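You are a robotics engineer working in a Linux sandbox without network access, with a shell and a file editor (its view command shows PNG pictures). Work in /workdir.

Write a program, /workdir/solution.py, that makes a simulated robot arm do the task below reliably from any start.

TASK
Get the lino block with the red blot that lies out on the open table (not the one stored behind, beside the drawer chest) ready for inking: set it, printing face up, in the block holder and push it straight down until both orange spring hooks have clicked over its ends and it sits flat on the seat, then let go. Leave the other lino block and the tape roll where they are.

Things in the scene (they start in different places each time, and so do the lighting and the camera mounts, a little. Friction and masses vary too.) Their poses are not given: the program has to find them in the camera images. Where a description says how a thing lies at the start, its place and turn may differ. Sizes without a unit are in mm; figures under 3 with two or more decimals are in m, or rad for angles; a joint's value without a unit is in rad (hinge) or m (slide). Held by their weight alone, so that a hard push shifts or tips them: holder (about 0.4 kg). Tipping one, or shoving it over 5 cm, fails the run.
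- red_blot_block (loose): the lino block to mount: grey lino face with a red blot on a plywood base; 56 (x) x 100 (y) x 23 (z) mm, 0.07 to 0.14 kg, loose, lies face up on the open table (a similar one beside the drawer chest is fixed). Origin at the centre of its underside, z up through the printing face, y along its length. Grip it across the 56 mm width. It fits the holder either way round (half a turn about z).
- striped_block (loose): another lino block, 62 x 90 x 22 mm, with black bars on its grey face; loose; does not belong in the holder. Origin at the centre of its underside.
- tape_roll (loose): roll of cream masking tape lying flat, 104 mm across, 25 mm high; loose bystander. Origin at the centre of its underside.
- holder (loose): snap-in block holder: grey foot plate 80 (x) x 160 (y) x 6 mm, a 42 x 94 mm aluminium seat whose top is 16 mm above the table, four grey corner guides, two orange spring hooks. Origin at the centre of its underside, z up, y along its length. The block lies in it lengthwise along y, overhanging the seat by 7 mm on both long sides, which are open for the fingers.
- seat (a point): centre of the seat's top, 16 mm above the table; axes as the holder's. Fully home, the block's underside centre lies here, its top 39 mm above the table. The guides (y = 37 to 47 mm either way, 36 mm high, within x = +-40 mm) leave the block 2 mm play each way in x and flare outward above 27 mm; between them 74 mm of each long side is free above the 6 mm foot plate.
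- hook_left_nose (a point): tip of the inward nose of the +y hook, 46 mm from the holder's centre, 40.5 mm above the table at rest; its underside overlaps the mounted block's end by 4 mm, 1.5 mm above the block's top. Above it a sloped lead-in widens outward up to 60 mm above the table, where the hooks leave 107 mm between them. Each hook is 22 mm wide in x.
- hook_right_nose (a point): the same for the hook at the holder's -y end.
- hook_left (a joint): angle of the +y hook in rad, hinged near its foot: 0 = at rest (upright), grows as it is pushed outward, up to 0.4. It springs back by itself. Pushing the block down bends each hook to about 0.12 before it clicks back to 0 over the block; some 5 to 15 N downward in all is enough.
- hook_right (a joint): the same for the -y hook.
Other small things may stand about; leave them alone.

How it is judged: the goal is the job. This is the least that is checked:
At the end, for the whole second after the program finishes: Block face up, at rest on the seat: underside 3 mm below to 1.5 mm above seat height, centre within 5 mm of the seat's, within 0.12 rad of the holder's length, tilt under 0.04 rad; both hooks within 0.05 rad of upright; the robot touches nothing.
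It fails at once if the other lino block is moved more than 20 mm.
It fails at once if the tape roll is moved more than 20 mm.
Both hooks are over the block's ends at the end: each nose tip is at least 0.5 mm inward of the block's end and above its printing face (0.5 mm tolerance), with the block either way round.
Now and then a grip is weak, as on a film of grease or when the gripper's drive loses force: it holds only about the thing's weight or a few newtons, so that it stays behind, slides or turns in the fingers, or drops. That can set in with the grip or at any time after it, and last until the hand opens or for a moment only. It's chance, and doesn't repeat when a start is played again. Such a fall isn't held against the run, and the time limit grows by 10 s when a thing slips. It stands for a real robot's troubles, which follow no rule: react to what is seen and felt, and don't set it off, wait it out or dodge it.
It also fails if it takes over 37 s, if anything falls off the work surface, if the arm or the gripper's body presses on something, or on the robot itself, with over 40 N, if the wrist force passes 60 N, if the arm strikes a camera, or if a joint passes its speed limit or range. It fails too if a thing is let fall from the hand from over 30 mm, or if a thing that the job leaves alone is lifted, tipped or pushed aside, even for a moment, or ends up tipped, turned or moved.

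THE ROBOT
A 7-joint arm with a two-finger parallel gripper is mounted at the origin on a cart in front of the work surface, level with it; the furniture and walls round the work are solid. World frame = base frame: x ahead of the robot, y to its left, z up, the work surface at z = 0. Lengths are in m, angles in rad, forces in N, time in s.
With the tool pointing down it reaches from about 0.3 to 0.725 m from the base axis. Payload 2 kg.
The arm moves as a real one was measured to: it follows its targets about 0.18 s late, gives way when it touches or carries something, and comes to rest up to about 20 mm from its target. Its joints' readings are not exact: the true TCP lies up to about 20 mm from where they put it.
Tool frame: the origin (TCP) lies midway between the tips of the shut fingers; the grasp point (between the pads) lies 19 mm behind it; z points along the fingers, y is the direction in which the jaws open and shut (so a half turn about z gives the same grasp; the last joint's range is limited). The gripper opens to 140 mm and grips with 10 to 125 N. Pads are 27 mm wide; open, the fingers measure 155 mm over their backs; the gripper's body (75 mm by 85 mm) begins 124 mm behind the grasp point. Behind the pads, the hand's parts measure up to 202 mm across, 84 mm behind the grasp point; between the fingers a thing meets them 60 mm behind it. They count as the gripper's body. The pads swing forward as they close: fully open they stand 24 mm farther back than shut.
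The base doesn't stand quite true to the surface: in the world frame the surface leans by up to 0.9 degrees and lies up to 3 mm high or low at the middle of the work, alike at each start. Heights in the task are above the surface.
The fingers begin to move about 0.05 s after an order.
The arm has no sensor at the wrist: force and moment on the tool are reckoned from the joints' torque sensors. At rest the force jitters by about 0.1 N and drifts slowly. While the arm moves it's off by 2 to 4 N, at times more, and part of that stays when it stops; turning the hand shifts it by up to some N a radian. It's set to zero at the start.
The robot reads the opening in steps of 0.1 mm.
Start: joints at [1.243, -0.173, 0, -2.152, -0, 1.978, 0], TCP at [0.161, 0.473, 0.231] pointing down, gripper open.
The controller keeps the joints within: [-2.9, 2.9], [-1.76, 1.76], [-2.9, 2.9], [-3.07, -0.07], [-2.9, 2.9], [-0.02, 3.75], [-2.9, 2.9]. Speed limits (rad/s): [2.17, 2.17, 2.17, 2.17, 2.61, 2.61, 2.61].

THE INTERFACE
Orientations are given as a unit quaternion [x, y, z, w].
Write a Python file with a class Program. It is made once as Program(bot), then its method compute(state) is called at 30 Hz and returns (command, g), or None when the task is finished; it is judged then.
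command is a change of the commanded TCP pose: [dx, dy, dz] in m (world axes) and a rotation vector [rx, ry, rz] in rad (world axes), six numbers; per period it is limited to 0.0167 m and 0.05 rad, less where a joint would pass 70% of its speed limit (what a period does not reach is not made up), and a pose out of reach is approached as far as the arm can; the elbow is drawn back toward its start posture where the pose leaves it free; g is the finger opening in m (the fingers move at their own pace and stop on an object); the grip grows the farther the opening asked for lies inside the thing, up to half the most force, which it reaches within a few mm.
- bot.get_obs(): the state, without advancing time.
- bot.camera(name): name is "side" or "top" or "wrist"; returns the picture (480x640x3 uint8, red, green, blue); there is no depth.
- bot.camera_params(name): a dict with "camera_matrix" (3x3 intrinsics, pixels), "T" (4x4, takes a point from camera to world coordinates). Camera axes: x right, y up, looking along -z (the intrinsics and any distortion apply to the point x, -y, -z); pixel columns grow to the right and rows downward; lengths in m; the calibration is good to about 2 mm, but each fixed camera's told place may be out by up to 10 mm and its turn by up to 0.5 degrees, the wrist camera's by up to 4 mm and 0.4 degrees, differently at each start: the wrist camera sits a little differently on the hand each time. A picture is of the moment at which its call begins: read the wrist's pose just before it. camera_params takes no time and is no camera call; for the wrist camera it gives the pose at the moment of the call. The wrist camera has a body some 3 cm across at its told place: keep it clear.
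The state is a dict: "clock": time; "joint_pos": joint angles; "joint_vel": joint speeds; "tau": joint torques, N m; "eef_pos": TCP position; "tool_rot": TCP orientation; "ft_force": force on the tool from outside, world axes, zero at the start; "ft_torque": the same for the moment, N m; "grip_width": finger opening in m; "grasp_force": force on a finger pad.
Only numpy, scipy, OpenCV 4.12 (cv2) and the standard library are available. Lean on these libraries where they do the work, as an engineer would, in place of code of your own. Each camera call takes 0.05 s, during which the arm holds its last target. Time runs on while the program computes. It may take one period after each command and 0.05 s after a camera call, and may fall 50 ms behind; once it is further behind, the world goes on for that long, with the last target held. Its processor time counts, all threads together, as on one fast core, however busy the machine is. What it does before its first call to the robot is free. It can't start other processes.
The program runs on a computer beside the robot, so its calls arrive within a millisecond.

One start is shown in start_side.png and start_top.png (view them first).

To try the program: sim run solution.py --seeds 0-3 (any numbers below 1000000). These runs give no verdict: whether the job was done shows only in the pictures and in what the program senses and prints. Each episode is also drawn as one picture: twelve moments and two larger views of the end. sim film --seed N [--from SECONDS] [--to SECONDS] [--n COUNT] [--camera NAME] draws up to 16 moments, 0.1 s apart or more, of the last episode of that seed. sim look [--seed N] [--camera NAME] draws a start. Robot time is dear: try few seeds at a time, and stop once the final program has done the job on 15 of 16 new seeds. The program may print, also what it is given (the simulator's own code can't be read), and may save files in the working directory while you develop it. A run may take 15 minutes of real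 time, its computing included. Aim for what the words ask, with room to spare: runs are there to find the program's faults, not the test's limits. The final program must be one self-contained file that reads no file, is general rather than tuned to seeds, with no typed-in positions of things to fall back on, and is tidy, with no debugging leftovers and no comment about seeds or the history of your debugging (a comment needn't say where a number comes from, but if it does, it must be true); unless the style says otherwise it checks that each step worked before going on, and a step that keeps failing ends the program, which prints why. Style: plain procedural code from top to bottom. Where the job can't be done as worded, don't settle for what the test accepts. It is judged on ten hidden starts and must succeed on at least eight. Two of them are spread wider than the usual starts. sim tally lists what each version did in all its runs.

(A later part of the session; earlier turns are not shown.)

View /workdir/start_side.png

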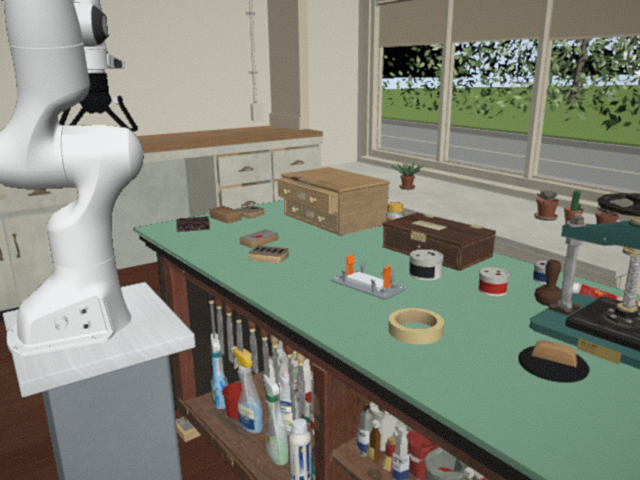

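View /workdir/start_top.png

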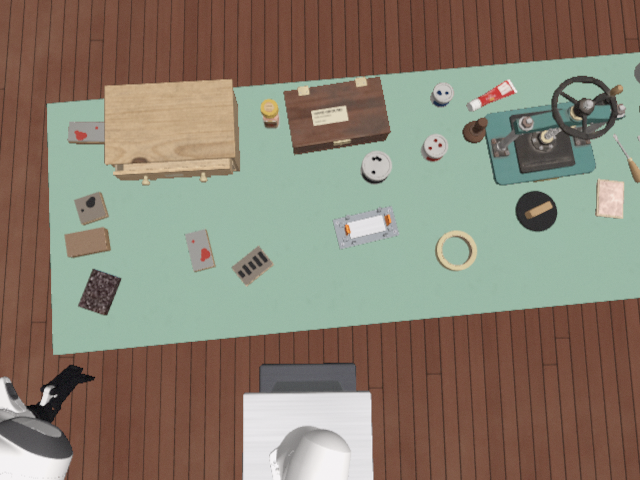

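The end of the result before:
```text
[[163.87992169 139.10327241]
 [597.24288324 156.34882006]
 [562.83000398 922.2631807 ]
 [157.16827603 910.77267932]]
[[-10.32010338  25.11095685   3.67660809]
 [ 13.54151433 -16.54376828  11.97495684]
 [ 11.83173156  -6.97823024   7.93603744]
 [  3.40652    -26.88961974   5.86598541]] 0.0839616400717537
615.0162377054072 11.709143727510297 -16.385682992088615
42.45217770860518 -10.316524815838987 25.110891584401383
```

```bash
cd /workdir; cat > solution.py <<'E'
"""Mount the red-blot lino block in the snap-in holder.

The top camera finds both things roughly. The wrist camera then measures them by fitting their
outlines, so that the errors of the arm and of the camera mount cancel between block and holder.
Poses are 4x4 matrices in the world as the arm's own readings put it; units are m, rad, N and s.
The steps that move the arm are generators that yield one command per control period.
"""
from collections import deque
from itertools import combinations, permutations
from types import SimpleNamespace

import cv2
import numpy as np
from scipy.optimize import least_squares
from scipy.spatial.transform import Rotation

cv2.setNumThreads(1)

# Shapes, each in its thing's own frame.
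BLOCK_WIDTH, BLOCK_LENGTH, BLOCK_HEIGHT = 0.056, 0.100, 0.023
RED_DISCS = np.array([[-10.3, 25.1, 3.7], [13.5, -16.5, 12.0],
                      [11.8, -7.0, 7.9], [3.4, -26.9, 5.9]]) / 1000      # x, y, radius
BLOT_AND_DOT = np.array([[0.0117, -0.0164, BLOCK_HEIGHT], [-0.0103, 0.0251, BLOCK_HEIGHT]])
BLOT_AREA = 615e-6
SEAT_HEIGHT = 0.016
HOOK_CENTRES = np.array([[0, 0.054, 0.054], [0, -0.054, 0.054]])
HOOK_TOP, HINGE_HEIGHT = 0.060, 0.008
NOSE_Y, NOSE_HEIGHT = 0.046, 0.0405

# Motion.
PERIOD = 1 / 30
REACH = (0.25, 0.80)
LAG_PERIODS = 11            # the arm is about at the mean of this many past targets
SERVO_P, SERVO_I = 0.6, 4.0
LOOK_HEIGHT = 0.100         # of the TCP over the table
CARRY_HEIGHT = 0.080        # of the block's underside over the table
HOVER_HEIGHT = 0.067
GRASP_HEIGHT = 0.004        # of the TCP over the block's underside
WIDE, OPEN, GRIP, PUSHER = 0.140, 0.078, 0.040, 0.016
PUSH_FORCE, BUMP_FORCE, MAX_FORCE = 22.0, 15.0, 40.0
TRIES = 4


class Setback(Exception):
    """A step went wrong in a way that another try may mend."""


class Failure(Exception):
    """The job cannot go on."""


# ---------------------------------------------------------------- poses

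def make_pose(position, rotvec=(0, 0, 0)):
    pose = np.eye(4)
    pose[:3, :3] = cv2.Rodrigues(np.array(rotvec, float))[0]
    pose[:3, 3] = position
    return pose


def moved(pose, change):
    """The pose shifted by change[:3] and turned about its origin by change[3:], in world axes."""
    result = make_pose(pose[:3, 3] + change[:3], change[3:])
    result[:3, :3] = result[:3, :3] @ pose[:3, :3]
    return result


def difference(goal, pose):
    """The change that takes pose to goal."""
    turn = Rotation.from_matrix(goal[:3, :3] @ pose[:3, :3].T)
    return np.r_[goal[:3, 3] - pose[:3, 3], turn.as_rotvec()]


def relative(pose, frame):
    return np.linalg.solve(frame, pose)


def transform(pose, points):
    return points @ pose[:3, :3].T + pose[:3, 3]


def above(thing, height):
    return thing @ make_pose([0, 0, height])


def at_height(pose, z):
    result = pose.copy()
    result[2, 3] = z
    return result


def tilt(pose):
    return np.arccos(min(1.0, abs(pose[2, 2])))


def levelled(thing):
    return make_pose(thing[:3, 3], [0, 0, np.arctan2(thing[1, 0], thing[0, 0])])


def tool_over(thing, height):
    """Tool pose over a thing, jaws across its width, the way round that suits the last joint."""
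    tool = thing @ make_pose([0, 0, height], np.pi * np.sqrt([0.5, 0.5, 0]))
    heading = np.arctan2(thing[1, 3], thing[0, 3]) + 0.9
    if tool[:2, 0] @ [np.cos(heading), np.sin(heading)] < 0:
        tool = tool @ make_pose([0, 0, 0], [0, 0, np.pi])
    return tool


def tool_pose(state):
    return make_pose(state["eef_pos"], Rotation.from_quat(state["tool_rot"]).as_rotvec())


# ---------------------------------------------------------------- vision

def rectangle_outline(width, length, z):
    """Points along a rectangle's sides, and their outward normals."""
    points, normals = [], []
    for sign in (1, -1):
        for y in np.linspace(-1, 1, round(length / 0.003)) * (length / 2 - 0.004):
            points.append([sign * width / 2, y, z])
            normals.append([sign, 0, 0])
        for x in np.linspace(-1, 1, round(width / 0.003)) * (width / 2 - 0.004):
            points.append([x, sign * length / 2, z])
            normals.append([0, sign, 0])
    return np.array(points), np.array(normals, float)


def red_outline():
    """Points round the red marks on the printing face, and their outward normals."""
    angles = np.linspace(0, 2 * np.pi, 24, endpoint=False)
    normals = np.tile(np.c_[np.cos(angles), np.sin(angles), 0 * angles], (len(RED_DISCS), 1))
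    discs = np.repeat(RED_DISCS, len(angles), axis=0)
    points = discs * [1, 1, 0] + discs[:, 2:] * normals + [0, 0, BLOCK_HEIGHT]
    gaps = np.linalg.norm(points[:, None, :2] - RED_DISCS[:, :2], axis=2) - RED_DISCS[:, 2]
    outermost = gaps.min(axis=1) > -1e-6
    return points[outermost], normals[outermost]


BLOCK_MODEL = [rectangle_outline(BLOCK_WIDTH, BLOCK_LENGTH, BLOCK_HEIGHT), red_outline()]
PLATE_MODEL = [rectangle_outline(0.080, 0.160, 0.006)]
HOLDER_MODEL = PLATE_MODEL + [rectangle_outline(0.042, 0.094, SEAT_HEIGHT)]


def take_view(bot, name):
    """A picture, with the poses of the camera (OpenCV axes) and of the tool at that moment."""
    tool = tool_pose(bot.get_obs())
    params = bot.camera_params(name)
    image = bot.camera(name)
    return SimpleNamespace(close=name == "wrist", tool=tool, K=np.array(params["camera_matrix"]),
                           camera=np.array(params["T"]) @ np.diag([1, -1, -1, 1]),
                           rgb=image.astype(np.float32), hsv=cv2.cvtColor(image, cv2.COLOR_RGB2HSV))


def project(view, points):
    rays = transform(np.linalg.inv(view.camera), points) @ view.K.T
    return rays[:, :2] / rays[:, 2:]


def unproject(view, pixels, z, frame=np.eye(4)):
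    """Where the pixels' rays meet the plane at height z of a frame, in that frame."""
    camera = relative(view.camera, frame)
    rays = np.c_[pixels, np.ones(len(pixels))] @ (camera[:3, :3] @ np.linalg.inv(view.K)).T
    return camera[:3, 3] + rays * (z - camera[2, 3]) / rays[:, 2:]


def red_mask(view):
    hue, saturation, value = cv2.split(view.hsv)
    return ((hue <= 6) | (hue >= 172)) & (saturation > 80) & (value > 50)


def orange_mask(view):
    hue, saturation, value = cv2.split(view.hsv)
    return (hue >= 7) & (hue <= 17) & (saturation > 125) & (value > 70)


def blobs(mask, smallest, largest):
    """(centre, area) of each patch of a mask whose area in pixels lies in the range."""
    _, _, stats, centres = cv2.connectedComponentsWithStats(mask.astype(np.uint8))
    return [(centre, area) for centre, area in zip(centres[1:], stats[1:, cv2.CC_STAT_AREA])
            if smallest <= area <= largest]


def find_edges(view, pose, outline, radius, cover):
    """Search across an outline for the places where the colour inside it ends.

    Returns the model points that found an edge, the edges' pixels and the search directions.
    Points that fall on the mask `cover` are left out.
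    """
    points, normals = outline
    pixels = project(view, transform(pose, points))
    along = project(view, transform(pose, points + 1e-4 * np.cross([0, 0, 1], normals))) - pixels
    outward = along[:, ::-1] * [-1, 1] / np.linalg.norm(along, axis=1, keepdims=True)

    def sample(image, where):
        return cv2.remap(image, where.astype(np.float32), None, cv2.INTER_LINEAR)

    visible = ((pixels > radius) & (pixels < np.array(view.rgb.shape[1::-1]) - radius)).all(axis=1)
    if cover is not None:
        visible &= sample(cover, pixels[None])[0] == 0
    if not visible.any():
        return points[visible], pixels[visible], outward[visible]

    offsets = np.arange(-radius - 2, radius + 2.1, 0.5)
    colours = sample(view.rgb, pixels[:, None] + offsets[:, None] * outward[:, None])
    inset = project(view, transform(pose, points[visible] - 0.004 * normals[visible]))
    own_colour = np.median(sample(view.rgb, inset[None])[0], axis=0)
    slope = np.linalg.norm(colours[:, 4:] - colours[:, :-4], axis=2)
    before, here, after = slope[:, 1:-3], slope[:, 2:-2], slope[:, 3:-1]
    mismatch = np.linalg.norm(colours[:, :-8] - own_colour, axis=2) / np.linalg.norm(own_colour)
    finger = colours[:, 8:].max(axis=2) < 40
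    is_edge = (here > 12) & (here >= before) & (here > after) & (mismatch < 0.14) & ~finger
    best = np.where(is_edge, np.abs(offsets[4:-4]), np.inf).argmin(axis=1)
    rows = np.flatnonzero(visible & is_edge.any(axis=1))
    before, here, after = (values[rows, best[rows]] for values in (before, here, after))
    shift = offsets[4:-4][best[rows]] + 0.25 * (before - after) / (before - 2 * here + after)
    return points[rows], pixels[rows] + shift[:, None] * outward[rows], outward[rows]


def fit_model(view, model, guess, tilt_doubt, height_doubt, cover=None):
    """Refine a pose by its outlines; also returns the share of them that the picture confirms."""
    doubt = np.array([0.02, 0.02, height_doubt, tilt_doubt, tilt_doubt, 0.2])
    change = np.zeros(6)
    for radius in (12, 6, 3, 2) if view.close else (4, 2):
        found = [find_edges(view, moved(guess, change), part, radius, cover) for part in model]
        points, edges, outward = (np.vstack(column) for column in zip(*found))
        if len(points) < 20:
            return guess, 0.0

        def misses(change):
            pixels = project(view, transform(moved(guess, change), points))
            return np.sum((pixels - edges) * outward, axis=1)

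        def residuals(change):
            miss, scale = misses(change), radius / 3
            cauchy = scale * np.sign(miss) * np.sqrt(np.log1p((miss / scale) ** 2))
            return np.concatenate([cauchy, change / doubt])

        change = least_squares(residuals, change, method="lm", x_scale="jac", ftol=1e-3).x
    support = np.sum(np.abs(misses(change)) < 1) / sum(len(points) for points, _ in model)
    return moved(guess, change), support


def pose_from_marks(view, pixels, marks):
    """Level pose that puts two marks on their pixels, or None if no such thing can be in reach.

    From near by the marks' spacing gives the height; from afar the thing is taken to be on the table.
    """
    span = marks[1] - marks[0]
    seen = unproject(view, pixels, marks[0, 2])
    scale = np.linalg.norm(span) / np.linalg.norm(seen[1] - seen[0])
    if not (0.45 if view.close else 0.8) < scale < 1.35:
        return None
    if view.close:
        seen = view.camera[:3, 3] + scale * (seen - view.camera[:3, 3])
    yaw = np.arctan2(*(seen[1] - seen[0])[1::-1]) - np.arctan2(*span[1::-1])
    pose = make_pose(seen.mean(axis=0), [0, 0, yaw]) @ make_pose(-marks.mean(axis=0))
    return pose if REACH[0] < np.linalg.norm(pose[:2, 3]) < REACH[1] else None


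def best_fit(view, model, guesses, least_support):
    doubts = (0.2, 0.05) if view.close else (0.002, 0.002)
    best = None
    for guess in guesses:
        pose, support = fit_model(view, model, guess, *doubts)
        if support > least_support:
            best, least_support = pose, support
        if support > 0.75:
            break
    return best


def find_block(view):
    """Pose of the red-blot block, or None. The stored one is told apart by being out of reach."""
    patches = blobs(red_mask(view), *((15, 5000) if view.close else (2, 200)))
    spacing = np.linalg.norm(BLOT_AND_DOT[1] - BLOT_AND_DOT[0]) / np.sqrt(BLOT_AREA)
    guesses = []
    for (blot, blot_area), (dot, dot_area) in permutations(patches, 2):
        if (4 * dot_area < blot_area < 60 * dot_area
                and 0.7 < np.linalg.norm(dot - blot) / np.sqrt(blot_area) / spacing < 1.4):
            guesses.append(pose_from_marks(view, [blot, dot], BLOT_AND_DOT))
    leans = [(0, 0), (0.4, 0), (-0.4, 0), (0, 0.4), (0, -0.4)] if view.close else [(0, 0)]
    pivot = BLOT_AND_DOT.mean(axis=0)
    guesses = [guess @ make_pose(pivot, [*lean, 0]) @ make_pose(-pivot)
               for lean in leans for guess in guesses if guess is not None]
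    return best_fit(view, BLOCK_MODEL, guesses, 0.5)


def find_holder(view):
    """Pose of the empty holder, or None."""
    patches = blobs(orange_mask(view), *((100, 3000) if view.close else (8, 120)))
    guesses = []
    for (first, _), (second, _) in combinations(patches, 2):
        column, row = np.round((first + second) / 2).astype(int)
        _, saturation, value = view.hsv[row, column]
        if saturation < 45 and value > 110:     # the bright seat lies between the hooks
            guesses.append(pose_from_marks(view, [first, second], HOOK_CENTRES))
    return best_fit(view, HOLDER_MODEL, [guess for guess in guesses if guess is not None], 0.5)


def track_holder(view, holder, block):
    """Update the holder's pose from what the block leaves visible of it; None if too little is."""
    corners = np.array([[x * BLOCK_WIDTH / 2, y * BLOCK_LENGTH / 2, z]
                        for x in (-1, 1) for y in (-1, 1) for z in (0, BLOCK_HEIGHT)])
    hull = cv2.convexHull(project(view, transform(block, corners)).round().astype(np.int32))
    cover = cv2.fillConvexPoly((view.hsv[..., 2] < 40).astype(np.uint8), hull, 1)
    cover = cv2.dilate(cover, np.ones((7, 7), np.uint8))
    pose, support = fit_model(view, HOLDER_MODEL, holder, 0.002, 0.001, cover)
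    return pose if support > 0.12 else None


def hook_backs(view, holder):
    """How far the back of each hook's top lies from the holder's centre (+y first); nan if unseen."""
    rows, columns = np.nonzero(orange_mask(view))
    x, y, _ = unproject(view, np.c_[columns, rows], HOOK_TOP, holder).T
    backs = []
    for out in (y, -y):
        on_hook = out[(np.abs(x) < 0.010) & (out > 0.052) & (out < 0.078)]
        backs.append(np.percentile(on_hook, 95) if len(on_hook) > 30 else np.nan)
    return np.array(backs)


# ---------------------------------------------------------------- motion

def make_arm(bot):
    state = bot.get_obs()
    pose = tool_pose(state)
    return SimpleNamespace(bot=bot, state=state, home=pose, commanded=pose, grip=WIDE, holding=False,
                           targets=deque([pose] * LAG_PERIODS, LAG_PERIODS), trim=np.zeros(6),
                           force_limit=BUMP_FORCE)


def step(arm, target, gain=1.0):
    """One period toward a target, with a PI trim against the arm's friction and sag."""
    if arm.holding and arm.state["grip_width"] < BLOCK_WIDTH - 0.008:
        arm.holding = False
        raise Setback("the block slipped out of the fingers")
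    if np.linalg.norm(arm.state["ft_force"]) > arm.force_limit:
        raise Setback("the hand met something")
    past = np.array(arm.targets)
    expected = make_pose(past[:, :3, 3].mean(axis=0), Rotation.from_matrix(past[:, :3, :3]).mean().as_rotvec())
    error = gain * difference(expected, tool_pose(arm.state))
    most = np.repeat([0.04, 0.15], 3)
    arm.trim = np.clip(arm.trim + SERVO_I * PERIOD * error, -most, most)
    command = difference(moved(target, arm.trim + SERVO_P * error), arm.commanded)
    command /= max(1, np.linalg.norm(command[:3]) / 0.016, np.linalg.norm(command[3:]) / 0.049)
    arm.commanded = moved(arm.commanded, command)
    arm.targets.append(target)
    yield command, arm.grip


def move(arm, goal, speed=0.26, turn_speed=0.9):
    """Lead the target to the goal on a straight line, at the given mean speeds."""
    start = arm.targets[-1]
    change = difference(goal, start)
    distance, angle = np.linalg.norm(change[:3]), np.linalg.norm(change[3:])
    duration = max(distance / speed, angle / turn_speed, np.sqrt(4 * distance), PERIOD)
    for u in np.linspace(0, 1, round(duration / PERIOD) + 1)[1:]:
        yield from step(arm, moved(start, change * u * u * (3 - 2 * u)))


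def settle(arm, tolerance=0.003, timeout=1.0):
    """Hold the target until the arm has all but stopped near it, or the time is up."""
    for _ in range(round(timeout / PERIOD)):
        before = tool_pose(arm.state)
        yield from step(arm, arm.targets[-1])
        now = tool_pose(arm.state)
        lever = np.repeat([1, 0.08], 3)
        if (np.linalg.norm(difference(arm.targets[-1], now) * lever) < tolerance
                and np.linalg.norm(difference(now, before) * lever) < tolerance / 6):
            return


def move_fingers(arm, opening):
    """Order an opening and wait until the fingers have stopped."""
    arm.grip = opening
    widths = deque(maxlen=5)
    for _ in range(round(1.5 / PERIOD)):
        yield from step(arm, arm.targets[-1], gain=0)
        widths.append(arm.state["grip_width"])
        if len(widths) == widths.maxlen and np.ptp(widths) < 0.0003:
            return


def push_down(arm, goal, force, speed=0.04):
    """Descend to the goal and bear on with the force; returns whether that force was met.

    The hand goes no more than a few mm past the goal, and ends unloaded.
    """
    arm.force_limit = MAX_FORCE
    start = arm.targets[-1]
    change = difference(goal, start)
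    zero = arm.state["ft_force"][2]

    def load():
        return arm.state["ft_force"][2] - zero

    for u in np.linspace(0, 1, round(np.linalg.norm(change[:3]) / speed / PERIOD) + 2)[1:]:
        if load() > force:
            break
        yield from step(arm, moved(start, change * u))

    all_but_height = np.array([1, 1, 0, 1, 1, 1])
    firm_periods = 0
    for _ in range(round(2.5 / PERIOD)):
        firm_periods = firm_periods + 1 if load() > 0.8 * force else 0
        if firm_periods >= 8 or arm.state["eef_pos"][2] < goal[2, 3] - 0.006:
            break
        arm.trim[2] -= PERIOD * np.clip(0.003 * (force - load()), -speed, speed)
        yield from step(arm, arm.targets[-1], gain=all_but_height)

    for _ in range(round(1.0 / PERIOD)):
        if load() < 5:
            break
        arm.trim[2] += PERIOD * 0.004 * load()
        yield from step(arm, arm.targets[-1], gain=all_but_height)
    return firm_periods >= 8


def rise(arm, z):
    """Go straight up from where the hand is to at least height z."""
    here = tool_pose(arm.state)
    arm.trim = difference(arm.commanded, here)
    arm.targets.extend([here] * LAG_PERIODS)
    yield from move(arm, at_height(here, max(z, here[2, 3])))


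# ---------------------------------------------------------------- the job

def look_at(arm, thing, table_z):
    """Bring the wrist camera over a thing and take a picture."""
    yield from move(arm, tool_over(levelled(at_height(thing, table_z)), LOOK_HEIGHT))
    yield from settle(arm, 0.005)
    return take_view(arm.bot, "wrist")


def survey(arm):
    """Find both things from above, then measure the empty holder from near by."""
    view = take_view(arm.bot, "top")
    block, rough = find_block(view), find_holder(view)
    if block is None or rough is None:
        raise Failure("the top camera does not show the " + ("block" if block is None else "holder"))
    for lift in (0.01, 0.04, 0.07):
        view = yield from look_at(arm, rough, lift)
        holder = find_holder(view)
        if holder is not None:
            block[:3, 3] += holder[:3, 3] - rough[:3, 3]
            return SimpleNamespace(block=block, holder=holder, hooks_at_rest=hook_backs(view, holder),
                                   table_z=holder[2, 3], free_spot=None)
    raise Failure("the wrist camera does not show the holder")


def locate_block(arm, scene):
    """Measure the block where it is thought to be, asking the top camera if it isn't there."""
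    for attempt in range(3):
        if attempt == 2:
            yield from move(arm, arm.home)
            yield from settle(arm, 0.02)
        rough = scene.block if attempt == 0 else find_block(take_view(arm.bot, "top"))
        if rough is not None:
            view = yield from look_at(arm, rough, scene.table_z)
            block = find_block(view)
            if block is not None:
                scene.block = block
                return view
    raise Failure("the block is nowhere to be seen face up and in reach")


def is_between_hooks(scene):
    """Whether the block lies along the holder, down past the hooks' lead-ins."""
    block = relative(scene.block, scene.holder)
    return np.linalg.norm(block[:2, 3]) < 0.015 and abs(block[0, 1]) < 0.2 and block[2, 3] < NOSE_HEIGHT


def is_mounted(view, scene):
    """Whether the block lies flat on the seat with both hooks upright over its ends."""
    holder = track_holder(view, scene.holder, scene.block)
    if holder is None:
        return False
    scene.holder = holder
    block = relative(scene.block, above(holder, SEAT_HEIGHT))
    hook_angles = (hook_backs(view, holder) - scene.hooks_at_rest) / (HOOK_TOP - HINGE_HEIGHT)
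    noses = NOSE_Y + np.maximum(hook_angles, 0) * (NOSE_HEIGHT - HINGE_HEIGHT)
    overlaps = BLOCK_LENGTH / 2 + block[1, 3] * np.array([1, -1]) - noses
    return (np.all(np.abs(block[:3, 3]) < 0.004) and tilt(block) < 0.06
            and np.all(hook_angles < 0.04) and np.all(overlaps > 0.001))


def pick_up(arm, scene):
    """Grip the block across its width and lift it clear of the hooks' height."""
    block = scene.block if tilt(scene.block) > 0.06 else levelled(scene.block)
    arm.grip = OPEN
    yield from move(arm, tool_over(block, BLOCK_HEIGHT + 0.012))
    yield from settle(arm, 0.004)
    yield from move(arm, tool_over(block, GRASP_HEIGHT), speed=0.07)
    yield from settle(arm, 0.002, 0.7)
    yield from move_fingers(arm, GRIP)
    if abs(arm.state["grip_width"] - BLOCK_WIDTH) > 0.005:
        raise Setback("the fingers did not close on the block's width")
    arm.holding = True
    if scene.free_spot is None:
        scene.free_spot = arm.targets[-1]
    yield from rise(arm, scene.table_z + CARRY_HEIGHT + GRASP_HEIGHT)


def line_up(arm, scene):
    """Bring the held block just over the hooks; returns the tool pose that would seat it."""
    yield from move(arm, tool_over(scene.holder, CARRY_HEIGHT + GRASP_HEIGHT))
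    yield from settle(arm, 0.004)
    for tolerance in (0.001, 0.0012, 0.0015, 0.002, 0.0025):
        view = take_view(arm.bot, "wrist")
        block = find_block(view)
        if block is None:
            raise Setback("the block's face is not to be seen in the hand")
        grasp = relative(view.tool, block)
        if tilt(grasp) > 0.2 or abs(grasp[1, 3]) > 0.015 or grasp[2, 3] > 0.015:
            raise Setback("the block has shifted in the fingers")
        holder = track_holder(view, scene.holder, block)
        if holder is not None:
            scene.holder = holder
        half_turn = 0 if block[:3, 1] @ scene.holder[:3, 1] > 0 else np.pi
        base = scene.holder @ make_pose([0, 0, 0], [0, 0, half_turn])
        error = difference(relative(block, above(base, HOVER_HEIGHT)), np.eye(4))
        if np.all(np.abs(error) < tolerance * np.array([1, 1, 3, 20, 20, 15])):
            return above(base, SEAT_HEIGHT) @ grasp
        yield from move(arm, above(base, HOVER_HEIGHT) @ grasp, speed=0.05)
        yield from settle(arm, 0.0012)
    raise Setback("the block could not be lined up with the holder")


def press_home(arm, scene):
    """Push a block that is caught between the hooks down with the fingertips, toward its high end."""
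    slope = relative(scene.block, scene.holder)
    toward_high_end = np.clip(0.3 * slope[2, 1] * slope[1, 1], -0.018, 0.018)
    spot = scene.holder @ make_pose([0, toward_high_end, 0])
    arm.grip = PUSHER
    yield from move(arm, tool_over(spot, HOOK_TOP + BLOCK_HEIGHT))
    yield from settle(arm)
    if not (yield from push_down(arm, tool_over(spot, SEAT_HEIGHT + BLOCK_HEIGHT - 0.002), PUSH_FORCE)):
        raise Setback("the fingertips did not meet the block")


def put_back(arm, scene):
    """Set a badly held block down where it first lay, so that it can be gripped afresh."""
    carry_z = scene.table_z + LOOK_HEIGHT + BLOCK_HEIGHT
    yield from rise(arm, carry_z)
    arm.force_limit = BUMP_FORCE
    yield from move(arm, at_height(scene.free_spot, carry_z))
    yield from move(arm, above(scene.free_spot, -BLOCK_LENGTH / 2))
    yield from push_down(arm, scene.free_spot, 10.0, speed=0.06)


def let_go(arm, scene):
    """Open the fingers and withdraw upward."""
    arm.holding = False
    arm.force_limit = np.inf
    yield from move_fingers(arm, OPEN)
    yield from rise(arm, scene.table_z + LOOK_HEIGHT)
    arm.force_limit = BUMP_FORCE
    arm.grip = WIDE


def recover(arm, scene):
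    """Empty the hand safely after a setback; the block is then looked for below it."""
    arm.force_limit = np.inf
    if arm.holding:
        try:
            yield from put_back(arm, scene)
        except Setback as setback:
            print("while setting the block down,", setback)
            if arm.holding:
                raise Failure("there is no safe way to set the block down")
    scene.block = tool_pose(arm.state) @ make_pose([0, 0, 0], np.pi * np.sqrt([0.5, 0.5, 0]))
    yield from let_go(arm, scene)


def mount_block(arm):
    scene = yield from survey(arm)
    yield from locate_block(arm, scene)
    for _ in range(TRIES):
        try:
            if is_between_hooks(scene):
                yield from press_home(arm, scene)
            else:
                yield from pick_up(arm, scene)
                seated = yield from line_up(arm, scene)
                arm.holding = False     # from here on the holder bears the block
                if not (yield from push_down(arm, seated, PUSH_FORCE)):
                    raise Setback("the fingers slid along the block")
            scene.block = above(scene.holder, SEAT_HEIGHT)
            yield from let_go(arm, scene)
        except Setback as setback:
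            print(f"{arm.state['clock']:.1f} s: {setback}")
            yield from recover(arm, scene)
        view = yield from locate_block(arm, scene)
        if is_between_hooks(scene) and is_mounted(view, scene):
            print("done: the block is on the seat, under both hooks")
            return
    raise Failure(f"the block is still not mounted after {TRIES} tries")


class Program:
    def __init__(self, bot):
        self.arm = make_arm(bot)
        self.commands = mount_block(self.arm)

    def compute(self, state):
        self.arm.state = state
        try:
            return next(self.commands, None)
        except (Failure, Setback) as reason:
            print("giving up:", reason)
            return None
E
cat > off.py <<'E'
import pickle,time,numpy as np,cv2,solution as S
np.set_printoptions(precision=4,suppress=True,linewidth=200)
class B:
    def __init__(s,p): s.p=p
    def get_obs(s): return s.p[3]
    def camera_params(s,n): return s.p[2]
    def camera(s,n): return s.p[1]
V=lambda p:S.take_view(B(p),p[0])
f0=S.fit_model
def fm(*a,**k):
    r=f0(*a,**k);print('     sup %.2f'%r[1]);return r
S.fit_model=fm
def sh(T): return None if T is None else (T[:3,3],T[:2,2],round(float(np.arctan2(T[1,1],T[0,1])),3))
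if __name__=='__main__':
    l,P=pickle.load(open('d/p1.pkl','rb'))
    P+=[('top',cv2.imread(f'pics/look_{i}.png')[...,::-1].copy(),P[0][2],P[0][3]) for i in range(2,9)]
    for p in P:
        v=V(p);t=time.time()
        print(p[0],'B',sh(S.find_block(v)));print(p[0],'H',sh(S.find_holder(v)),time.time()-t)
        h=S.find_holder(v)
        if h is not None and v.close: print(S.hook_backs(v,h))
E
python3 off.py
```

```text
     sup 0.80
top B (array([ 0.5713,  0.2698, -0.0013]), array([0.0001, 0.0002]), -1.871)
     sup 0.95
top H (array([0.633 , 0.056 , 0.0014]), array([ 0.0001, -0.    ]), -1.13) 0.5334892272949219
     sup 0.95
     sup 0.99
wrist B (array([0.5938, 0.253 , 0.002 ]), array([ 0.0544, -0.0186]), -1.884)
wrist H None 0.016111373901367188
     sup 0.90
wrist B (array([ 0.5952,  0.2545, -0.0003]), array([-0.0411, -0.0004]), -1.884)
wrist H None 0.014986276626586914
     sup 0.58
     sup 0.40
     sup 0.59
     sup 0.58
     sup 0.59
wrist B (array([ 0.5914,  0.2614, -0.0141]), array([-0.0536, -0.0321]), -1.895)
wrist H None 0.06037616729736328
wrist B None
     sup 0.78
wrist H (array([0.655 , 0.0348, 0.0064]), array([-0.0533, -0.003 ]), -1.126) 0.01790642738342285
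     sup 0.78
[0.0562 0.0581]
     sup 0.00
     sup 0.00
     sup 0.00
     sup 0.00
     sup 0.00
wrist B None
     sup 0.83
wrist H (array([0.6566, 0.0315, 0.0035]), array([-0.0403,  0.0331]), 2.008) 0.040517568588256836
     sup 0.83
[0.0578 0.0576]
     sup 0.75
     sup 0.30
     sup 0.75
     sup 0.75
     sup 0.75
wrist B (array([ 0.5908,  0.256 , -0.0138]), array([-0.0659,  0.0084]), -1.9)
     sup 0.95
wrist H (array([0.6544, 0.0314, 0.0078]), array([-0.0259,  0.0307]), -1.133) 0.07750225067138672
     sup 0.95
[0.0569 0.0569]
     sup 0.62
top B (array([ 0.4443,  0.3321, -0.0014]), array([0.0001, 0.0002]), 0.483)
     sup 0.88
top H (array([ 0.5483, -0.1967, -0.0008]), array([ 0.0002, -0.0001]), 1.172) 0.49381089210510254
     sup 0.88
     sup 0.83
top B (array([ 0.3967,  0.4145, -0.0007]), array([-0.    ,  0.0003]), -2.923)
     sup 0.85
top H (array([ 0.3647, -0.2459, -0.0002]), array([-0.0001, -0.0001]), -1.492) 0.7431259155273438
     sup 0.85
     sup 0.96
top B (array([ 0.4039,  0.3399, -0.001 ]), array([0.0001, 0.0003]), -1.848)
     sup 0.93
top H (array([ 0.5272, -0.0059, -0.0018]), array([0.0002, 0.    ]), 1.162) 0.9937567710876465
     sup 0.93
     sup 0.78
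top B (array([ 0.4709,  0.091 , -0.001 ]), array([0.0001, 0.    ]), 0.242)
     sup 0.92
top H (array([ 0.5288, -0.0967, -0.0021]), array([ 0.0002, -0.0002]), 1.356) 0.20336079597473145
     sup 0.92
     sup 0.82
top B (array([ 0.5767,  0.0686, -0.0009]), array([0.0001, 0.0001]), 2.363)
     sup 0.94
top H (array([ 0.512 , -0.0818, -0.0017]), array([ 0.0002, -0.0001]), 1.409) 0.29283928871154785
     sup 0.94
     sup 0.96
top B (array([ 0.4571,  0.2724, -0.0003]), array([0.0001, 0.0001]), -0.607)
     sup 0.90
top H (array([ 0.4174, -0.1614, -0.0003]), array([-0.    , -0.0002]), 1.291) 0.6287410259246826
     sup 0.90
     sup 0.81
top B (array([0.4334, 0.1203, 0.0001]), array([ 0., -0.]), -3.064)
     sup 0.96
top H (array([ 0.4501, -0.0247, -0.0008]), array([ 0.0001, -0.0001]), -1.275) 0.5058846473693848
     sup 0.96
```

```bash
cd /workdir; cat > res.py <<'E'
from off import *
def draw(v,model,T,sz=130,k=3.7):
    c=S.project(v,T[None,:3,3])[0]; A=np.array([[k,0,(sz-c[0])*k],[0,k,(sz-c[1])*k]])
    im=cv2.warpAffine(v.rgb[...,::-1].astype(np.uint8),A,(int(2*sz*k),)*2,flags=cv2.INTER_CUBIC)
    for part in model:
        p,e,o=S.find_edges(v,T,part,3,None); u=S.project(v,S.transform(T,p))
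        for a,b in zip(u,e):
            a2=A@[*a,1];b2=a2+(b-a)*30
            cv2.line(im,tuple(a2.round().astype(int)),tuple(b2.round().astype(int)),(255,0,0),1);cv2.circle(im,tuple(a2.round().astype(int)),1,(0,255,255),-1)
    return im
if __name__=='__main__':
    l,P=pickle.load(open('d/p1.pkl','rb'))
    I=[draw(V(P[i]),S.BLOCK_MODEL,S.find_block(V(P[i]))) for i in (1,2)]+[draw(V(P[i]),S.HOLDER_MODEL,S.find_holder(V(P[i]))) for i in (4,6)]
    cv2.imwrite('m.png',np.vstack([np.hstack(I[:2]),np.hstack(I[2:])]))
E
python3 res.py >/dev/null
```

View /workdir/m.png

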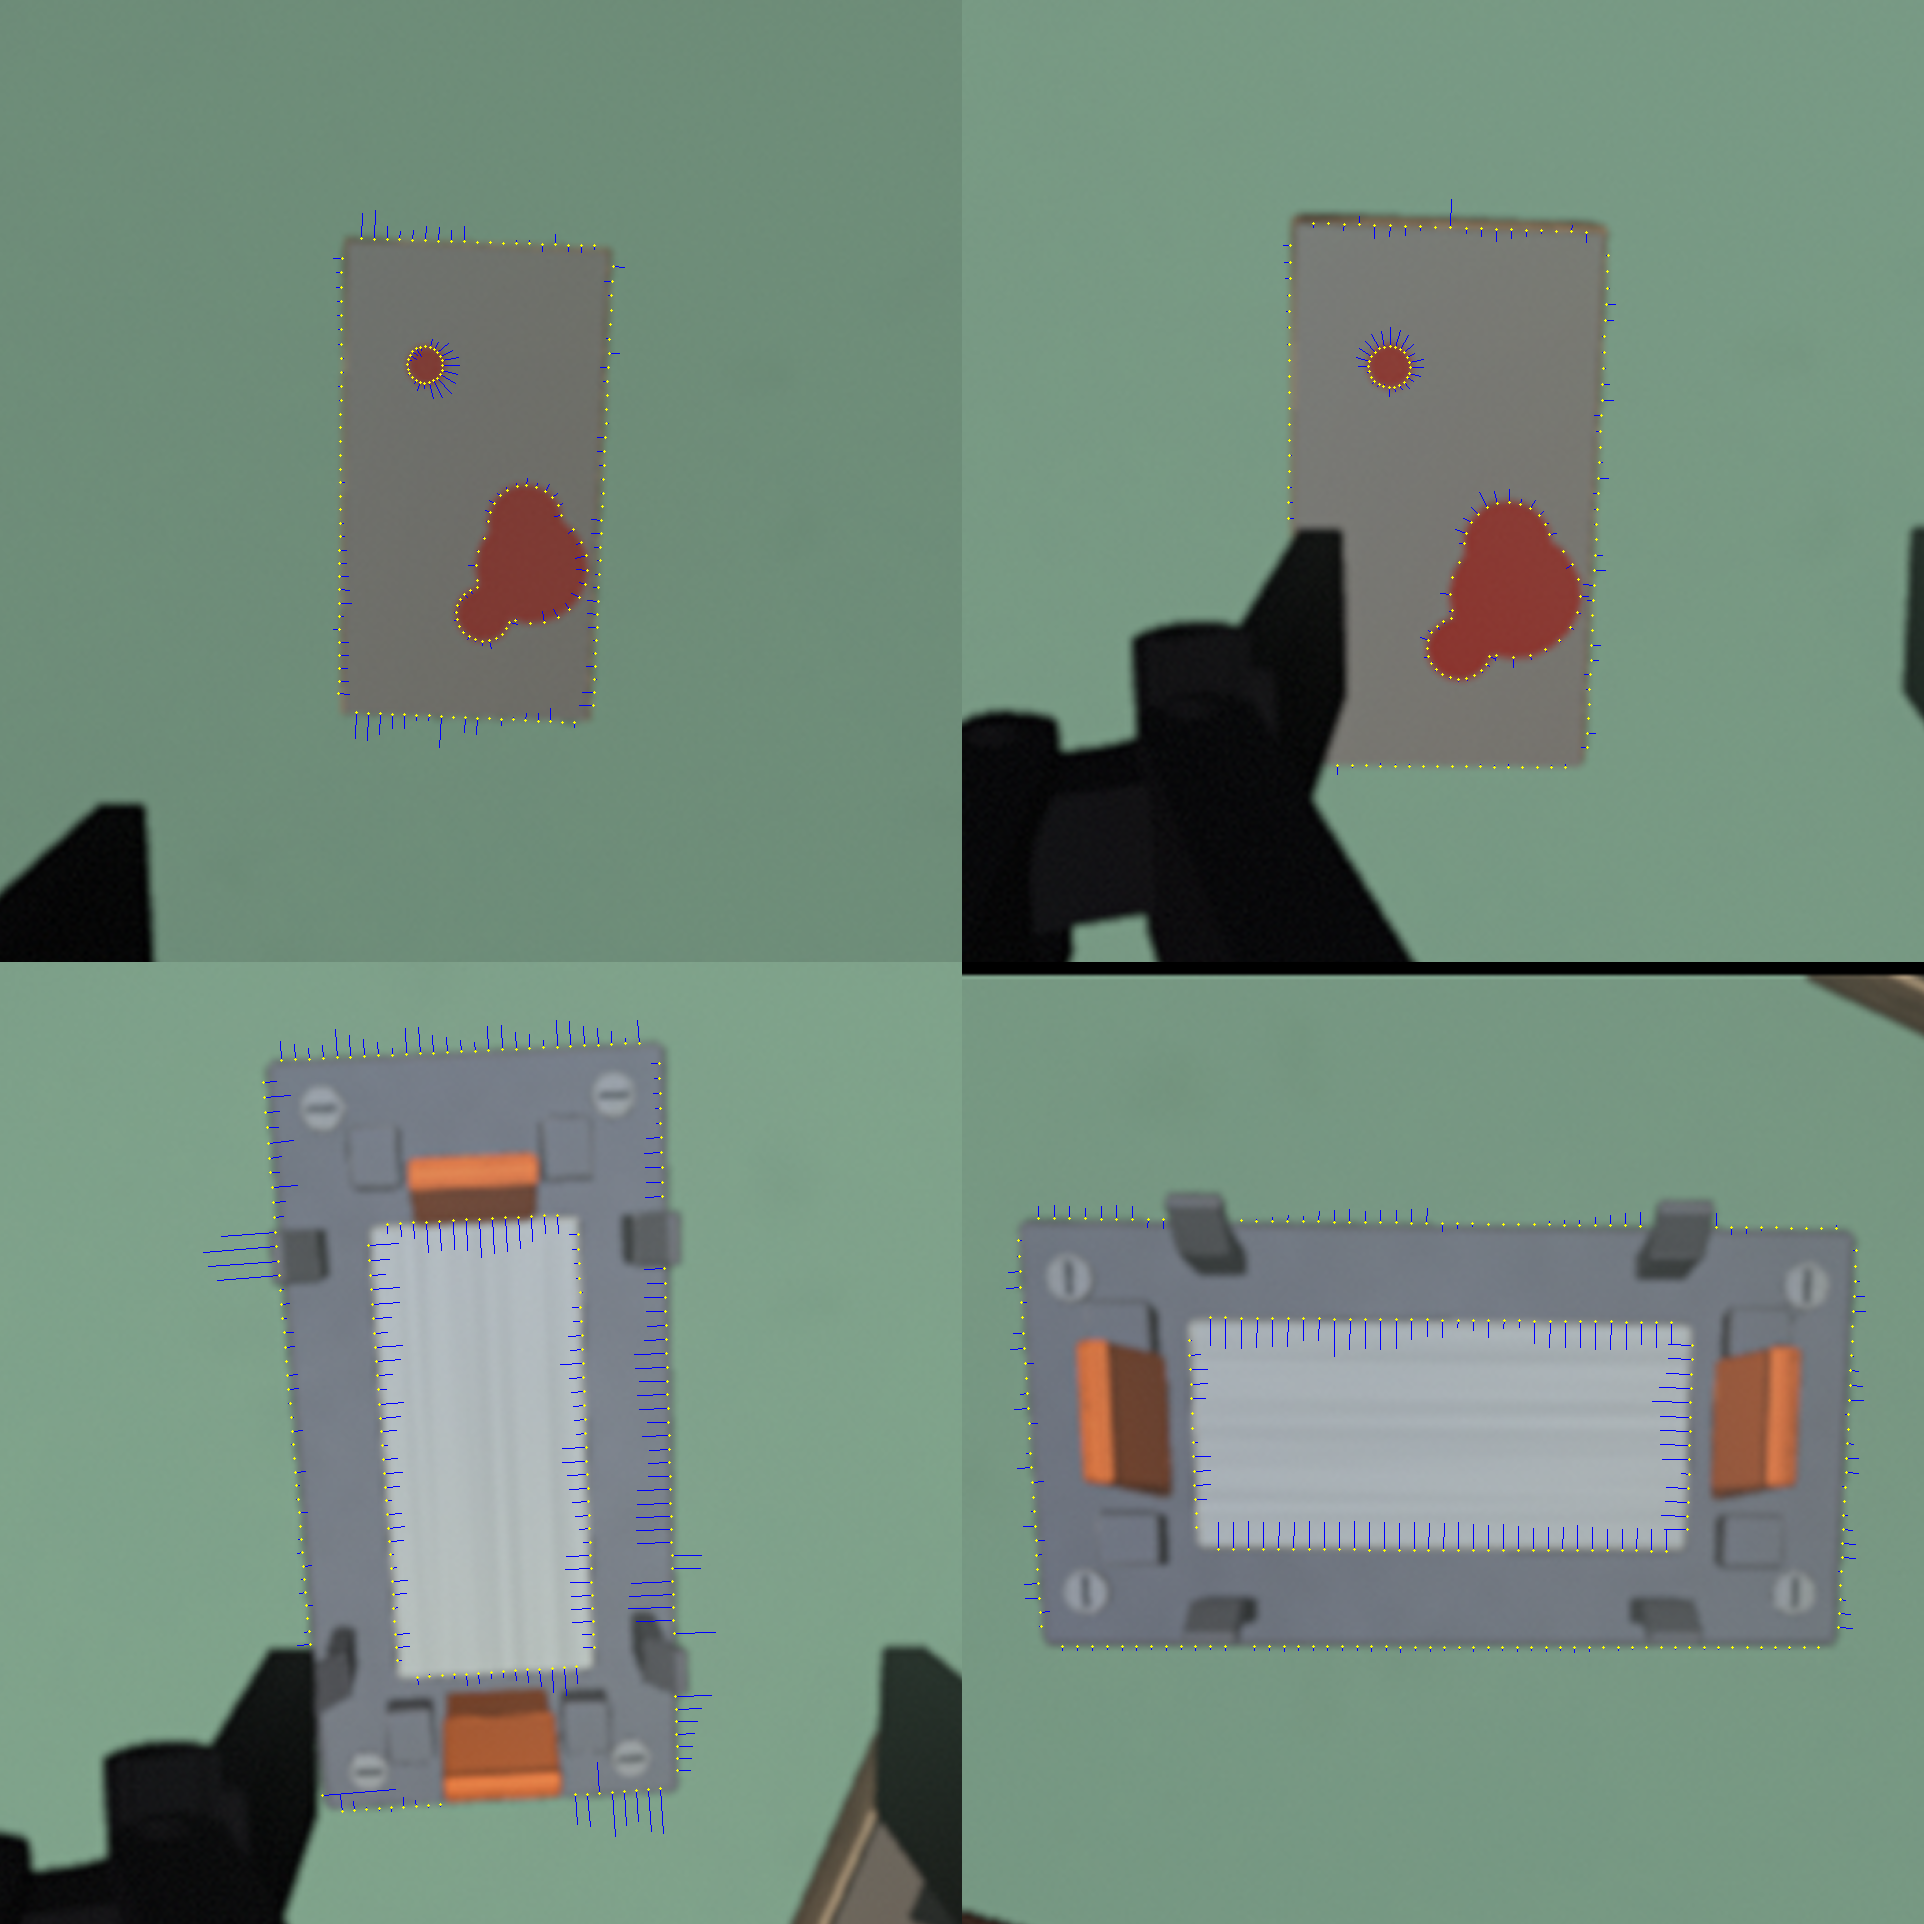

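```bash
cd /workdir; python3 - <<'E'
s=open('solution.py').read()
s=s.replace('''BLOCK_MODEL = [rectangle_outline(BLOCK_WIDTH, BLOCK_LENGTH, BLOCK_HEIGHT), red_outline()]
PLATE_MODEL = [rectangle_outline(0.080, 0.160, 0.006)]
HOLDER_MODEL = PLATE_MODEL + [rectangle_outline(0.042, 0.094, SEAT_HEIGHT)]
''','''def hook_outline(end):
    """Points along the back and the sides of an upright hook's top, and their outward normals."""
    points = [[x, HOOK_BACK, HOOK_TOP] for x in np.linspace(-0.008, 0.008, 16)]
    normals = [[0, 1, 0]] * len(points)
    for side in (1, -1):
        for y in np.linspace(HOOK_BACK - 0.003, HOOK_BACK - 0.0015, 8):
            points.append([side * 0.011, y, HOOK_TOP])
            normals.append([side, 0, 0])
    return np.array(points) * [1, end, 1], np.array(normals, float) * [1, end, 1]


# The faces that the camera sees are a little smaller than the parts, whose edges are bevelled.
BLOCK_MODEL = [rectangle_outline(0.056, 0.100, BLOCK_HEIGHT), red_outline()]
BASE_MODEL = [rectangle_outline(0.079, 0.159, 0.006), rectangle_outline(0.041, 0.093, SEAT_HEIGHT)]
HOLDER_MODEL = BASE_MODEL + [hook_outline(1), hook_outline(-1)]
''')
s=s.replace("HOOK_TOP, HINGE_HEIGHT = 0.060, 0.008","HOOK_BACK, HOOK_TOP, HINGE_HEIGHT = 0.058, 0.060, 0.008")
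s=s.replace("- 0.004 * normals[visible]","- 0.003 * normals[visible]")
s=s.replace('''def blobs(mask, smallest, largest):
    """(centre, area) of each patch of a mask whose area in pixels lies in the range."""
    _, _, stats, centres = cv2.connectedComponentsWithStats(mask.astype(np.uint8))
    return [(centre, area) for centre, area in zip(centres[1:], stats[1:, cv2.CC_STAT_AREA])
            if smallest <= area <= largest]
''','''def blobs(view, mask, smallest, largest):
    """(centre, area) of each patch of a mask that is in reach, with an area in the range (pixels)."""
    _, _, stats, centres = cv2.connectedComponentsWithStats(mask.astype(np.uint8))
    areas = stats[:, cv2.CC_STAT_AREA]
    radii = np.linalg.norm(unproject(view, centres, BLOCK_HEIGHT)[:, :2], axis=1)
    keep = (smallest <= areas) & (areas <= largest) & (REACH[0] < radii) & (radii < REACH[1])
    return list(zip(centres[keep], areas[keep]))
''').replace("blobs(red_mask","blobs(view, red_mask").replace("blobs(orange_mask","blobs(view, orange_mask")
s=s.replace('''    pose = make_pose(seen.mean(axis=0), [0, 0, yaw]) @ make_pose(-marks.mean(axis=0))
    return pose if REACH[0] < np.linalg.norm(pose[:2, 3]) < REACH[1] else None
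''','''    return make_pose(seen.mean(axis=0), [0, 0, yaw]) @ make_pose(-marks.mean(axis=0))
''').replace("or None if no such thing can be in reach","or None if their spacing does not suit").replace("REACH = (0.25, 0.80)","REACH = (0.25, 0.82)")
s=s.replace("(hue <= 6) |","(hue <= 5) |")
open('solution.py','w').write(s)
E
python3 off.py | grep -v sup
cat > bun.py <<'E'
from off import *
import glob,sys
S.fit_model=f0
from scipy.optimize import least_squares
P=pickle.load(open('d/p1.pkl','rb'))[1]
for f in glob.glob('d/run*.pkl'): P+=pickle.load(open(f,'rb'))[1]
Vs=[V(p) for p in P if p[0]=='wrist']
def bundle(find,model,deform,n):
    D=[]
    for v in Vs:
        T=find(v)
        if T is not None and f0(v,model,T,.1,.05)[1]>.7: D.append((v,T,[S.find_edges(v,T,p,2,None) for p in model]))
    D=D[:30]
    def f(x):
        r=[x[:n]*100]
        for i,(v,T,F) in enumerate(D):
            T=S.moved(T,x[n+6*i:n+6*i+6])
            for j,(p,e,o) in enumerate(F):
                r.append(((S.project(v,S.transform(T,deform(j,p.copy(),x)))-e)*o).sum(1))
        return np.concatenate(r)
    s=least_squares(f,np.zeros(n+6*len(D)),loss='cauchy',f_scale=.5,x_scale='jac',max_nfev=30)
    print(len(D),s.x[:n]*1000,np.median(abs(s.fun)))
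    for i,(v,T,F) in enumerate(D): print(sh(S.moved(T,s.x[n+6*i:n+6*i+6])))
def rect(p,m,a,b):
    M=m[0].max(0)
    p[:,0]+=a*np.sign(p[:,0])*(abs(p[:,0])>M[0]-1e-6);p[:,1]+=b*np.sign(p[:,1])*(abs(p[:,1])>M[1]-1e-6);return p
def dh(j,p,x):
    k=min(j,2);p=rect(p,S.HOLDER_MODEL[k],x[2*k],x[2*k+1])
    if k==2:p[:,2]+=x[6]
    return p
def db(j,p,x):
    if j==0: return rect(p,S.BLOCK_MODEL[0],x[0],x[0])
    R=S.RED_DISCS;k=abs(np.linalg.norm(p[:,None,:2]-R[:,:2],axis=2)-R[:,2]).argmin(1);d=x[1:13].reshape(4,3)[k]
    p[:,:2]+=d[:,:2]+(p[:,:2]-R[k,:2])/R[k,2:]*d[:,2:];p[:,2]+=x[13];return p
bundle(S.find_holder,S.HOLDER_MODEL,dh,7);bundle(S.find_block,S.BLOCK_MODEL,db,14)
E
python3 bun.py
```

```text
top B (array([ 0.5712,  0.2699, -0.0013]), array([0.0001, 0.0002]), -1.869)
top H (array([0.6342, 0.0557, 0.0004]), array([ 0., -0.]), -1.122) 0.20152068138122559
wrist B (array([0.5938, 0.253 , 0.002 ]), array([ 0.0549, -0.0183]), -1.884)
wrist H None 0.013327360153198242
wrist B (array([ 0.5952,  0.2545, -0.0003]), array([-0.0411, -0.0004]), -1.884)
wrist H None 0.012063980102539062
wrist B (array([ 0.5914,  0.2614, -0.0141]), array([-0.0536, -0.0321]), -1.895)
wrist H None 0.054450035095214844
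wrist B None
wrist H (array([0.6553, 0.0345, 0.0076]), array([-0.0414,  0.0317]), -1.131) 0.01995539665222168
[0.0573 0.0571]
wrist B None
wrist H (array([0.6558, 0.0311, 0.0068]), array([-0.0349,  0.0336]), 2.009) 0.030605792999267578
[0.0574 0.0566]
wrist B (array([ 0.5908,  0.256 , -0.0138]), array([-0.0659,  0.0084]), -1.9)
wrist H (array([0.6542, 0.0305, 0.0063]), array([-0.024 ,  0.0485]), -1.13) 0.06760311126708984
[0.0574 0.0572]
top B (array([ 0.4441,  0.3322, -0.0015]), array([0.0001, 0.0003]), 0.489)
top H (array([ 0.5498, -0.1966, -0.0017]), array([ 0.0003, -0.    ]), 1.167) 0.11608362197875977
top B (array([ 0.3968,  0.4145, -0.0007]), array([-0.    ,  0.0003]), -2.921)
top H (array([ 0.3645, -0.2466, -0.0008]), array([ 0.0003, -0.0002]), -1.491) 0.048793792724609375
top B (array([ 0.4039,  0.3399, -0.001 ]), array([0.0001, 0.0003]), -1.848)
top H (array([ 0.5271, -0.006 , -0.0013]), array([0.0007, 0.0001]), 1.161) 0.10383200645446777
top B (array([ 0.4703,  0.0908, -0.001 ]), array([0.0001, 0.0001]), 0.243)
top H (array([ 0.529 , -0.0968, -0.0012]), array([ 0.0007, -0.0004]), 1.354) 0.02080225944519043
top B (array([ 0.5767,  0.0686, -0.0009]), array([0.0001, 0.0001]), 2.363)
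top H (array([ 0.5121, -0.0818, -0.0009]), array([0.0004, 0.    ]), 1.406) 0.02748584747314453
top B (array([ 0.4571,  0.2724, -0.0003]), array([0.0001, 0.0001]), -0.608)
top H (array([ 0.4173, -0.1612,  0.0006]), array([-0.    , -0.0002]), 1.294) 0.14932727813720703
top B (array([ 0.4336,  0.1204, -0.    ]), array([ 0., -0.]), -3.064)
top H (array([ 0.4503, -0.0246, -0.0002]), array([0.0006, 0.0001]), -1.275) 0.09718537330627441
3 [4.2098 9.1727 2.6015 5.6876 0.9816 5.3424 9.225 ] 0.23553382214587956
(array([ 0.6537,  0.0385, -0.0264]), array([-0.0334,  0.016 ]), -1.131)
(array([ 0.6644,  0.0335, -0.028 ]), array([-0.05 ,  0.035]), 2.008)
(array([ 0.6524,  0.0282, -0.0271]), array([-0.0151,  0.0496]), -1.133)
3 [-0.8256  0.3245 -0.1409  0.1416 -0.5151  0.4513 -0.2187 -0.394   0.5594 -0.0726 -0.2378  0.6187 -0.0479  0.0257] 0.09909934626252451
(array([0.5951, 0.2515, 0.009 ]), array([-0.0206,  0.0513]), -1.886)
(array([0.5941, 0.2527, 0.0064]), array([-0.0191,  0.0331]), -1.882)
(array([ 0.5922,  0.2517, -0.0071]), array([-0.0478,  0.0091]), -1.895)
```

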